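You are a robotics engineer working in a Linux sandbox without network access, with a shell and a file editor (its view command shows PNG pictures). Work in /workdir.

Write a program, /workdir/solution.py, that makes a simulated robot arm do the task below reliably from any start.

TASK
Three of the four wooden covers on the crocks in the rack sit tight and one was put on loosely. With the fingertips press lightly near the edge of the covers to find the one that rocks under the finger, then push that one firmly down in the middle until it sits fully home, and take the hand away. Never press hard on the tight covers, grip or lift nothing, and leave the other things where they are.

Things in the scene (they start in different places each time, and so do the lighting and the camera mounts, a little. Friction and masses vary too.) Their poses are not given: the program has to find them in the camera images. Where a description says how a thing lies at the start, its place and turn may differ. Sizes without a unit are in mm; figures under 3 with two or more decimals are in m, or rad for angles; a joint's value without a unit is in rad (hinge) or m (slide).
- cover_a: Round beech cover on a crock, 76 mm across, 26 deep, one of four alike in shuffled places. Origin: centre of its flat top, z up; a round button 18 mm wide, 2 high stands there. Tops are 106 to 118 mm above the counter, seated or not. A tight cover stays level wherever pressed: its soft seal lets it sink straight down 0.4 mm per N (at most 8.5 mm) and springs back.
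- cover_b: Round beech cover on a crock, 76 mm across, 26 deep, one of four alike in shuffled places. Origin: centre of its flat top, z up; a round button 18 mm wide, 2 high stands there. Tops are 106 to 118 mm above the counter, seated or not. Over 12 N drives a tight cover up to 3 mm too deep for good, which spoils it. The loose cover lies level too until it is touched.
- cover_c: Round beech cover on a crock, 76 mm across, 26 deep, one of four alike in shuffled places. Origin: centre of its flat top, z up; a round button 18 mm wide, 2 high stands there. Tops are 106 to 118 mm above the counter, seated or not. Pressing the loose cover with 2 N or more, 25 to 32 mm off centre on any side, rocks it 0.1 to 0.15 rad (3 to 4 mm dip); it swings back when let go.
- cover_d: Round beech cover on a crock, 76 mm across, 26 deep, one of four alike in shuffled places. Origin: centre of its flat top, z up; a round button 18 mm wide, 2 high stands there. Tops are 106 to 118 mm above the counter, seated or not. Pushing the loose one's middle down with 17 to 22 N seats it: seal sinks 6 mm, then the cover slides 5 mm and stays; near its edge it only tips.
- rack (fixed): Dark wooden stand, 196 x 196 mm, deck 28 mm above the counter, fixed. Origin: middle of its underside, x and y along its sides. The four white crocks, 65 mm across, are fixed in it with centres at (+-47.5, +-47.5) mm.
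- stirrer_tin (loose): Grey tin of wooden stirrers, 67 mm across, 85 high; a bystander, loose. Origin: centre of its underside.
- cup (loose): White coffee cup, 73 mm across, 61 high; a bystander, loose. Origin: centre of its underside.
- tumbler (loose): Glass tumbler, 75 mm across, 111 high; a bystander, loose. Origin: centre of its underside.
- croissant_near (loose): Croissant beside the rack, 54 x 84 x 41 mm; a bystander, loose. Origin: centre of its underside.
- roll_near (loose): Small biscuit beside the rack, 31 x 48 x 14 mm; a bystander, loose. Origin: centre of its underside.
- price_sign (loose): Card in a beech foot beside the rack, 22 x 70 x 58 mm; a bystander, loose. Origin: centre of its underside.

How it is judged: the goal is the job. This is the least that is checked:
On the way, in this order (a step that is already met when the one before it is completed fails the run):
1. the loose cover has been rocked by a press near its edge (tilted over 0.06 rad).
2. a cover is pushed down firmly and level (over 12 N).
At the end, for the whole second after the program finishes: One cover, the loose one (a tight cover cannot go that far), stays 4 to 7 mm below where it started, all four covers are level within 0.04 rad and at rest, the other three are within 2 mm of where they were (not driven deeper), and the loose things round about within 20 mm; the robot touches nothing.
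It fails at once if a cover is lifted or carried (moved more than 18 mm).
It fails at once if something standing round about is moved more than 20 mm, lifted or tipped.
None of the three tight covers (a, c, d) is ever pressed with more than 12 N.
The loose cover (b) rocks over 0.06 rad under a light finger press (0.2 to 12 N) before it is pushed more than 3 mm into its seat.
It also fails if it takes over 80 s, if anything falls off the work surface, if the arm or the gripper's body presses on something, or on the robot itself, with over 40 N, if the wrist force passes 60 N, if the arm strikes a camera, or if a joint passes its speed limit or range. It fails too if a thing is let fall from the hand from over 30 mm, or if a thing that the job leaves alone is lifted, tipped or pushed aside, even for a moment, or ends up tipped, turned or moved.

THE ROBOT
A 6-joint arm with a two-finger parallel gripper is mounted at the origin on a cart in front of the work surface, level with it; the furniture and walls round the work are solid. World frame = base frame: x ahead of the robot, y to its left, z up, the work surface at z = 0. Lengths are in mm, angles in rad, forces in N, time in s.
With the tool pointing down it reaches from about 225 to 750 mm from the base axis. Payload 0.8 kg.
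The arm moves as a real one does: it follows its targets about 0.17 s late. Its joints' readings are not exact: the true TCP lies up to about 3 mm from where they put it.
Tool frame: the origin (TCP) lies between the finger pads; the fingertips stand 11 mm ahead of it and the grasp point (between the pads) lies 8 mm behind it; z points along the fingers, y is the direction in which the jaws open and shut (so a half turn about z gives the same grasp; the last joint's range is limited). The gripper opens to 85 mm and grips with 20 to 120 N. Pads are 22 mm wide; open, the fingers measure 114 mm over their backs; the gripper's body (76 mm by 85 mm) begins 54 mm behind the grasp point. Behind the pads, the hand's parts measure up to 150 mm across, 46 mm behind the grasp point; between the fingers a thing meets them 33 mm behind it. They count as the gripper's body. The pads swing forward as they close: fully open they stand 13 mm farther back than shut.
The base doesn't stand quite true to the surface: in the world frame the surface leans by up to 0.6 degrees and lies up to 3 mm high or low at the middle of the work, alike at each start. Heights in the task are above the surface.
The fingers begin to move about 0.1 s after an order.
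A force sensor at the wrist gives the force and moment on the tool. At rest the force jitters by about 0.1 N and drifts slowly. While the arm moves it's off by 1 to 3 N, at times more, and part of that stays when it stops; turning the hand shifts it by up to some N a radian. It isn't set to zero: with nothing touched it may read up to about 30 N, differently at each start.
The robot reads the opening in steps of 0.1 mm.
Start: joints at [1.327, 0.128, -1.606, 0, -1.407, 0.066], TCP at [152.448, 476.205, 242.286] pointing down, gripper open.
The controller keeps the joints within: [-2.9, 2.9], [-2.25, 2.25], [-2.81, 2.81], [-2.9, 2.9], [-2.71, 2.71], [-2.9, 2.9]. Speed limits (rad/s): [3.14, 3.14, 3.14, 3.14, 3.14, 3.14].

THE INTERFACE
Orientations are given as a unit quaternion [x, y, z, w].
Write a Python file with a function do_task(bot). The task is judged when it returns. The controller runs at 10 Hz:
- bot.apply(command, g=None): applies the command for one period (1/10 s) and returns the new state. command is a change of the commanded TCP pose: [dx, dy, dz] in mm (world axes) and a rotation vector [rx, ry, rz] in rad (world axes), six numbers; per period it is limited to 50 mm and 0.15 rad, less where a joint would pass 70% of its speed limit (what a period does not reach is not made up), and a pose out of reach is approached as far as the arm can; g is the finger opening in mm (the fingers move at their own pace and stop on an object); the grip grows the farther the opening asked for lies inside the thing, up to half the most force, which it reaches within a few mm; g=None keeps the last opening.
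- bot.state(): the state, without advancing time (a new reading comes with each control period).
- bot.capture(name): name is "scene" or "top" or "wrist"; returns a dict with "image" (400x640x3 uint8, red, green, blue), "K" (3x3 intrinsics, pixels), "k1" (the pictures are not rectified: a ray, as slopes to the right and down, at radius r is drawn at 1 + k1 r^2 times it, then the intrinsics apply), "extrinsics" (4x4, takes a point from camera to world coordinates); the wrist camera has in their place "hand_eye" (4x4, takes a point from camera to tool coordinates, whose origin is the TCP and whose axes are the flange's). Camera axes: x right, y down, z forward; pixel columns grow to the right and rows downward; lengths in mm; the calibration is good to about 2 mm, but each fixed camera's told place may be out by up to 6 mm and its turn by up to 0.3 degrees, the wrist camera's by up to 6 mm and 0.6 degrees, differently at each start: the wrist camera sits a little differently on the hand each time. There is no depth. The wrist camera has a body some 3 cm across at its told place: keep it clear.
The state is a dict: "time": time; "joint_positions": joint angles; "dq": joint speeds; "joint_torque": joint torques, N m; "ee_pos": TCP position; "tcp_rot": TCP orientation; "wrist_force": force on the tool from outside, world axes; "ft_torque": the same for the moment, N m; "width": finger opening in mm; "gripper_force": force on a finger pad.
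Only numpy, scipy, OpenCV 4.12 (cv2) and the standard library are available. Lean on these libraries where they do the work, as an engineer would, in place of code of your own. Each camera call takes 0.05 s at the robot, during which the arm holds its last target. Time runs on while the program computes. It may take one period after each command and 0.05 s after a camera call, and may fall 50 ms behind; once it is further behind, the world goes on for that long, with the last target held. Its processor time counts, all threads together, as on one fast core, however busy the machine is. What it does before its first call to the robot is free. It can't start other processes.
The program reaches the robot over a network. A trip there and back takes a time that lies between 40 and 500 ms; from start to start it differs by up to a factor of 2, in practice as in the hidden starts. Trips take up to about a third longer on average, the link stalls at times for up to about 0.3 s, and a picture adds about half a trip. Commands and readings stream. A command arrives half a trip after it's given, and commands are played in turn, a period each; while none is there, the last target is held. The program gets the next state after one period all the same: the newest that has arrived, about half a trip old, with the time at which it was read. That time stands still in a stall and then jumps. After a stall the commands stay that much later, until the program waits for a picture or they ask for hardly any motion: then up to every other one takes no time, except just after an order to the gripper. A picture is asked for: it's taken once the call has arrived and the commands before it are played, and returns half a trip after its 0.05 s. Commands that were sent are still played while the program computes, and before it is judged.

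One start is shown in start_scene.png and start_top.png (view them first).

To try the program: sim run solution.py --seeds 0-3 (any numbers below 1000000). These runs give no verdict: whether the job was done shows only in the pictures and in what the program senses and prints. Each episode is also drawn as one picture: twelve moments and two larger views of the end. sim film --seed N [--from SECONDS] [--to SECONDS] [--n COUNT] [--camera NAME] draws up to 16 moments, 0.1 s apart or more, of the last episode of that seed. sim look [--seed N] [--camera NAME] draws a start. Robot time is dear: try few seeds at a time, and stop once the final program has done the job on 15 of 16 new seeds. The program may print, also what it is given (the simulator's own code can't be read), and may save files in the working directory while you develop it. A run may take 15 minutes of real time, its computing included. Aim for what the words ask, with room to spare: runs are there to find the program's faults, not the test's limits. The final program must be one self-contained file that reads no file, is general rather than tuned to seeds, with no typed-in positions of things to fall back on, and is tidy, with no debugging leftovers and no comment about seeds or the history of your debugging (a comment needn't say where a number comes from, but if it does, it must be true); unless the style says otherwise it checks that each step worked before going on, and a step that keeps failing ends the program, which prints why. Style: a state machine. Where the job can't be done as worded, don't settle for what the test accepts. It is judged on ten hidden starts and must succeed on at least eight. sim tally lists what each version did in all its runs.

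View /workdir/start_scene.png

View /workdir/start_top.png

```bash
cd /workdir; ls -la; sim --help; sim run --help; sim look --help; sim film --help; nproc
```

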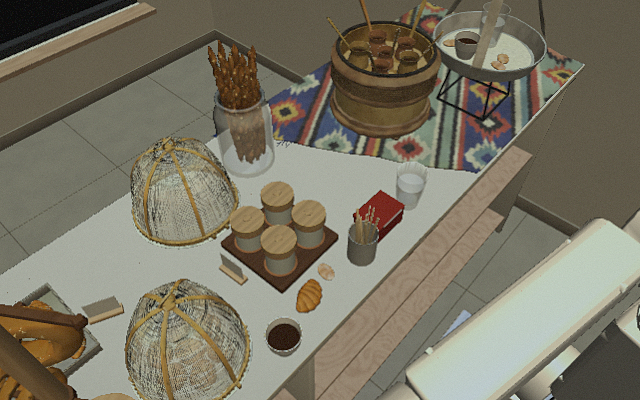

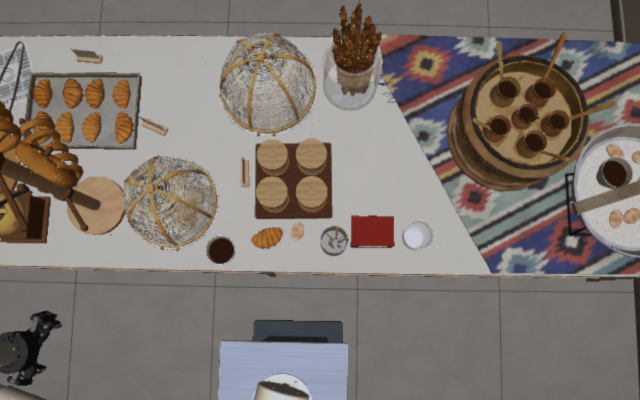

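```text
total 796
drwxr-xr-x  3 agent agent   4096 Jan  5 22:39 .
drwxr-xr-x 23 root  root    4096 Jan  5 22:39 ..
drwxr-xr-x  2 agent agent   4096 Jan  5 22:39 pics
-rw-r--r--  1 agent agent 485270 Jan  1  1970 start_scene.png
-rw-r--r--  1 agent agent 312855 Jan  1  1970 start_top.png
usage: sim [-h] {run,look,film,tally} ...

positional arguments:
  {run,look,film,tally}

options:
  -h, --help            show this help message and exit
usage: sim run [-h] [--seeds SEEDS] [--film] program

positional arguments:
  program

options:
  -h, --help     show this help message and exit
  --seeds SEEDS
  --film
usage: sim look [-h] [--seed SEED] [--camera CAMERA]

options:
  -h, --help       show this help message and exit
  --seed SEED
  --camera CAMERA
usage: sim film [-h] [--seed SEED] [--from START] [--to STOP] [--n N]
                [--camera CAMERA]

options:
  -h, --help       show this help message and exit
  --seed SEED
  --from START
  --to STOP
  --n N
  --camera CAMERA
4
```

```bash
cd /workdir; mkdir -p dev; cat > dev/cap.py <<'E'
import numpy as np, pickle, time
def do_task(bot):
    s=bot.state(); print(s)
    d={n:bot.capture(n) for n in ("scene","top","wrist")}
    d['s']=s
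    np.set_printoptions(precision=4,suppress=True)
    for n in ("scene","top","wrist"): print(n,{k:v for k,v in d[n].items() if k!='image'})
    print(bot.state()['time'])
    pickle.dump(d,open('/workdir/dev/cap_%d.pkl'%int(abs(s['wrist_force'][0])*1e4),'wb'))
E
sim run dev/cap.py --seeds 0-5 | cut -c1-900 | head -120; ls dev pics
```

```text
seed 0: ran (2.22 s)
  peaks (forces smoothed over 0.04 s; joint_speed as a share of its limit): {'wrist_N': 0.02, 'joint_speed': 0.0}
  printed:
    {'time': 0.0, 'joint_positions': array([ 1.32667377e+00,  1.28609816e-01, -1.60639466e+00,  1.40887221e-04,
           -1.40698815e+00,  6.58533247e-02]), 'dq': array([ 4.49857140e-04, -2.13913354e-04, -4.34889645e-04,  7.79527524e-05,
           -4.28174676e-04,  2.60888168e-05]), 'joint_torque': array([ 1.33430215e-01, -1.56357887e+01,  1.38679445e+01, -5.07038471e-01,
           -1.78577421e-02,  2.90898099e-03]), 'ee_pos': array([152.42191809, 476.21326585, 242.0779402 ]), 'tcp_rot': array([ 8.07733571e-01,  5.89547652e-01, -1.98020191e-04,  7.49214241e-05]), 'wrist_force': array([  3.29213744,   6.02865953, -10.07894187]), 'ft_torque': array([ 0.15325358, -0.19435203, -0.06562934]), 'gripper_force': 0.0, 'width': 85.38600000000001}
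    scene {'K': array([[490.3705,   0.    , 322.1472],
           [  0.    , 490.3705, 201.1435],
           [  0.    ,   0.    ,   1.    ]]), 'k1': -0.009988000976856176, 'extrinsics': array([[ -0.7701,  -0.4717,   0.4295,  15.6634],
           [ -0.6374,   0.5955,  -0.4889, 420.7341],
           [ -0.0252,  -0.6503,  -0.7593, 911.1216],
           [  0.    ,   0.    ,   0.    ,   1.    ]])}
    top {'K': array([[557.8121,   0.    , 318.6347],
           [  0.    , 557.8121, 204.7218],
           [  0.    ,   0.    ,   1.    ]]), 'k1': -0.07052987094822562, 'extrinsics': array([[   0.0026,   -0.9814,    0.192 ,  260.4532],
           [  -1.    ,   -0.0026,    0.0001,  -77.3342],
           [   0.0004,   -0.192 ,   -0.9814, 1384.8759],
           [   0.    ,    0.    ,    0.    ,    1.    ]])}
    wrist {'K': array([[317.6332,   0.    , 310.58  ],
           [  0.    , 317.6332, 201.7109],
           [  0.    ,   0.    ,   1.    ]]), 'k1': -0.056767040154536236, 'hand_eye': array([[   0.0005,   -0.9555,   -0.2952,   74.8028],
           [   1.    ,    0.0007,   -0.0004,    4.5213],
           [   0.0006,   -0.2952,    0.9555, -130.6964],
           [   0.    ,    0.    ,    0.    ,    1.    ]])}
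    0.8167
seed 1: ran (2.07 s)
  peaks (forces smoothed over 0.04 s; joint_speed as a share of its limit): {'wrist_N': 0.02, 'joint_speed': 0.0}
  printed:
    {'time': 0.0, 'joint_positions': array([ 1.32669546e+00,  1.28629694e-01, -1.60642491e+00,  1.19297454e-04,
           -1.40698202e+00,  6.59106953e-02]), 'dq': array([ 8.14623180e-06,  9.74620300e-05, -3.40680323e-04,  3.17210699e-04,
            8.00968904e-04,  5.83426546e-04]), 'joint_torque': array([ 1.35000624e-01, -1.56452850e+01,  1.38715287e+01, -5.05963009e-01,
           -9.85528377e-03,  6.75605526e-03]), 'ee_pos': array([152.41538285, 476.20609303, 242.05527463]), 'tcp_rot': array([ 8.07743047e-01,  5.89534661e-01, -2.08066843e-04,  9.72094447e-05]), 'wrist_force': array([ 0.81520836, -5.96035778, -2.60474005]), 'ft_torque': array([-0.06144129,  0.02364014, -0.06486487]), 'gripper_force': 0.0, 'width': 85.38600000000001}
    scene {'K': array([[490.3705,   0.    , 322.1472],
           [  0.    , 490.3705, 201.1435],
           [  0.    ,   0.    ,   1.    ]]), 'k1': -0.009988000976856176, 'extrinsics': array([[ -0.7327,  -0.5098,   0.4509,  31.8118],
           [ -0.6805,   0.5603,  -0.4723, 439.1137],
           [ -0.0119,  -0.6528,  -0.7574, 913.9595],
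           [  0.    ,   0.    ,   0.    ,   1.    ]])}
    top {'K': array([[557.8121,   0.    , 318.6347],
           [  0.    , 557.8121, 204.7218],
           [  0.    ,   0.    ,   1.    ]]), 'k1': -0.07052987094822562, 'extrinsics': array([[  -0.0191,   -0.9856,    0.1679,  260.2665],
           [  -0.9998,    0.0186,   -0.0047,  -88.0161],
           [   0.0016,   -0.1679,   -0.9858, 1380.3699],
           [   0.    ,    0.    ,    0.    ,    1.    ]])}
    wrist {'K': array([[317.6332,   0.    , 310.58  ],
           [  0.    , 317.6332, 201.7109],
           [  0.    ,   0.    ,   1.    ]]), 'k1': -0.056767040154536236, 'hand_eye': array([[   0.0005,   -0.9555,   -0.2952,   74.8035],
           [   1.    ,    0.0007,   -0.0004,    4.5157],
           [   0.0006,   -0.2952,    0.9555, -130.6999],
           [   0.    ,    0.    ,    0.    ,    1.    ]])}
    0.6833
seed 2: ran (2.53 s)
  peaks (forces smoothed over 0.04 s; joint_speed as a share of its limit): {'wrist_N': 0.02, 'joint_speed': 0.0}
  printed:
    {'time': 0.0, 'joint_positions': array([ 1.32672465e+00,  1.28630436e-01, -1.60641096e+00,  1.38864593e-04,
           -1.40700562e+00,  6.59280963e-02]), 'dq': array([-7.15081828e-05, -3.01341478e-04,  6.10962713e-04,  5.74257485e-04,
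            4.91465040e-04, -4.43587537e-04]), 'joint_torque': array([ 1.33456230e-01, -1.56516684e+01,  1.38676615e+01, -5.07182839e-01,
           -1.72006329e-02, -5.20425398e-03]), 'ee_pos': array([152.39555334, 476.21004804, 242.06037204]), 'tcp_rot': array([ 8.07740511e-01,  5.89538134e-01, -2.18241041e-04,  9.31400870e-05]), 'wrist_force': array([-0.24881624, -2.09609349, -8.70617667]), 'ft_torque': array([ 0.06900312,  0.12149474, -0.03045606]), 'gripper_force': 0.0, 'width': 85.38600000000001}
    scene {'K': array([[490.3705,   0.    , 322.1472],
           [  0.    , 490.3705, 201.1435],
           [  0.    ,   0.    ,   1.    ]]), 'k1': -0.009988000976856176, 'extrinsics': array([[ -0.742 ,  -0.5058,   0.4399,  10.9277],
           [ -0.6703,   0.5672,  -0.4785, 420.4176],
           [ -0.0075,  -0.6499,  -0.7599, 919.6744],
           [  0.    ,   0.    ,   0.    ,   1.    ]])}
    top {'K': array([[557.8121,   0.    , 318.6347],
           [  0.    , 557.8121, 204.7218],
           [  0.    ,   0.    ,   1.    ]]), 'k1': -0.07052987094822562, 'extrinsics': array([[  -0.0289,   -0.9819,    0.1874,  246.3008],
           [  -0.9995,    0.0303,    0.0046,  -95.5962],
           [  -0.0102,   -0.1872,   -0.9823, 1409.1101],
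           [   0.    ,    0.    ,    0.    ,    1.    ]])}
    wrist {'K': array([[317.6332,   0.    , 310.58  ],
           [  0.    , 317.6332, 201.7109],
           [  0.    ,   0.    ,   1.    ]]), 'k1': -0.056767040154536236, 'hand_eye': array([[   0.0005,   -0.9555,   -0.2952,   74.7964],
           [   1.    ,    0.0007,   -0.0004,    4.5142],
           [   0.0006,   -0.2952,    0.9555, -130.7068],
           [   0.    ,    0.    ,    0.    ,    1.    ]])}
    1.1083
seed 3: ran (2.48 s)
  peaks (forces smoothed over 0.04 s; joint_speed as a share of its limit): {'wrist_N': 0.02, 'joint_speed': 0.0}
  printed:
    {'time': 0.0, 'joint_positions': array([ 1.32670362e+00,  1.28626533e-01, -1.60643263e+00,  1.36399706e-04,
           -1.40695283e+00,  6.58992667e-02]), 'dq': array([-1.76700642e-04,  3.04008821e-04,  2.74674637e-04,  7.01407309e-04,
           -2.17584969e-05, -2.93586539e-04]), 'joint_torque': array([ 1.27395088e-01, -1.56623933e+01,  1.38660300e+01, -4.99058256e-01,
           -1.37833069e-02, -1.02625779e-03]), 'ee_pos': array([152.40807075, 476.2139417 , 242.05262321]), 'tcp_rot': array([ 8.07738099e-01,  5.89541444e-01, -2.04024725e-04,  8.28356821e-05]), 'wrist_force': array([2.91033746, 0.13489701, 0.55812944]), 'ft_torque': array([ 0.0015285 , -0.03887704, -0.01707172]), 'gripper_force': 0.0, 'width': 85.38600000000001}
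    scene {'K': array([[490.3705,   0.    , 322.1472],
           [  0.    , 490.3705, 201.1435],
           [  0.    ,   0.    ,   1.    ]]), 'k1': -0.009988000976856176, 'extrinsics': array([[ -0.7254,  -0.5271,   0.4426,  20.4451],
           [ -0.6883,   0.5481,  -0.4753, 432.0855],
           [  0.008 ,  -0.6494,  -0.7604, 924.0396],
           [  0.    ,   0.    ,   0.    ,   1.    ]])}
    top {'K': array([[557.8121,   0.    , 318.6347],
           [  0.    , 557.8121, 204.7218],
           [  0.    ,   0.    ,   1.    ]]), 'k1': -0.07052987094822562, 'extrinsics': array([[  -0.0123,   -0.9845,    0.1749,  261.5925],
           [  -0.9999,    0.0133,    0.0046,  -96.0127],
           [  -0.0069,   -0.1748,   -0.9846, 1404.1521],
           [   0.    ,    0.    ,    0.    ,    1.    ]])}
    wrist {'K': array([[317.6332,   0.    , 310.58  ],
           [  0.    , 317.6332, 201.7109],
           [  0.    ,   0.    ,   1.    ]]), 'k1': -0.056767040154536236, 'hand_eye': array([[   0.0005,   -0.9555,   -0.2952,   74.8019],
           [   1.    ,    0.0007,   -0.0004,    4.5196],
           [   0.0006,   -0.2952,    0.9555, -130.6983],
           [   0.    ,    0.    ,    0.    ,    1.    ]])}
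    1.0417
seed 4: ran (2.4 s)
  peaks (forces smoothed over 0.04 s; joint_speed as a share of its limit): {'wrist_N': 0.02, 'joint_speed': 0.0}
  printed:
    {'time': 0.0, 'joint_positions': array([ 1.32670057e+00,  1.28630607e-01, -1.60641709e+00,  1.53791344e-04,
           -1.40697750e+00,  6.58977882e-02]), 'dq': array([ 6.06338459e-05,  1.36118758e-04,  2.30876652e-05,  5.86770464e-05,
           -1.90388105e-04,  1.78029978e-04]), 'joint_torque': array([ 1.32193287e-01, -1.56572873e+01,  1.38659976e+01, -5.04311017e-01,
           -2.36770622e-02, -3.95061637e-03]), 'ee_pos': array([152.40426712, 476.2130929 , 242.05687092]), 'tcp_rot': array([ 8.07739396e-01,  5.89539664e-01, -2.14591812e-04,  8.04858021e-05]), 'wrist_force': array([-7.40942908, -0.75306855, -2.16458545]), 'ft_torque': array([ 0.00176664,  0.23166353, -0.07807716]), 'gripper_force': 0.0, 'width': 85.38600000000001}
    scene {'K': array([[490.3705,   0.    , 322.1472],
           [  0.    , 490.3705, 201.1435],
           [  0.    ,   0.    ,   1.    ]]), 'k1': -0.009988000976856176, 'extrinsics': array([[ -0.7463,  -0.5062,   0.4321,  26.3161],
           [ -0.6656,   0.5684,  -0.4837, 443.5261],
           [ -0.0008,  -0.6486,  -0.7611, 935.3259],
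           [  0.    ,   0.    ,   0.    ,   1.    ]])}
    top {'K': array([[557.8121,   0.    , 318.6347],
           [  0.    , 557.8121, 204.7218],
           [  0.    ,   0.    ,   1.    ]]), 'k1': -0.07052987094822562, 'extrinsics': array([[  -0.032 ,   -0.9803,    0.1949,  262.1794],
dev:
cap.py
cap_12552.pkl
cap_2488.pkl
cap_29103.pkl
cap_32921.pkl
cap_74094.pkl
cap_8152.pkl

pics:
```

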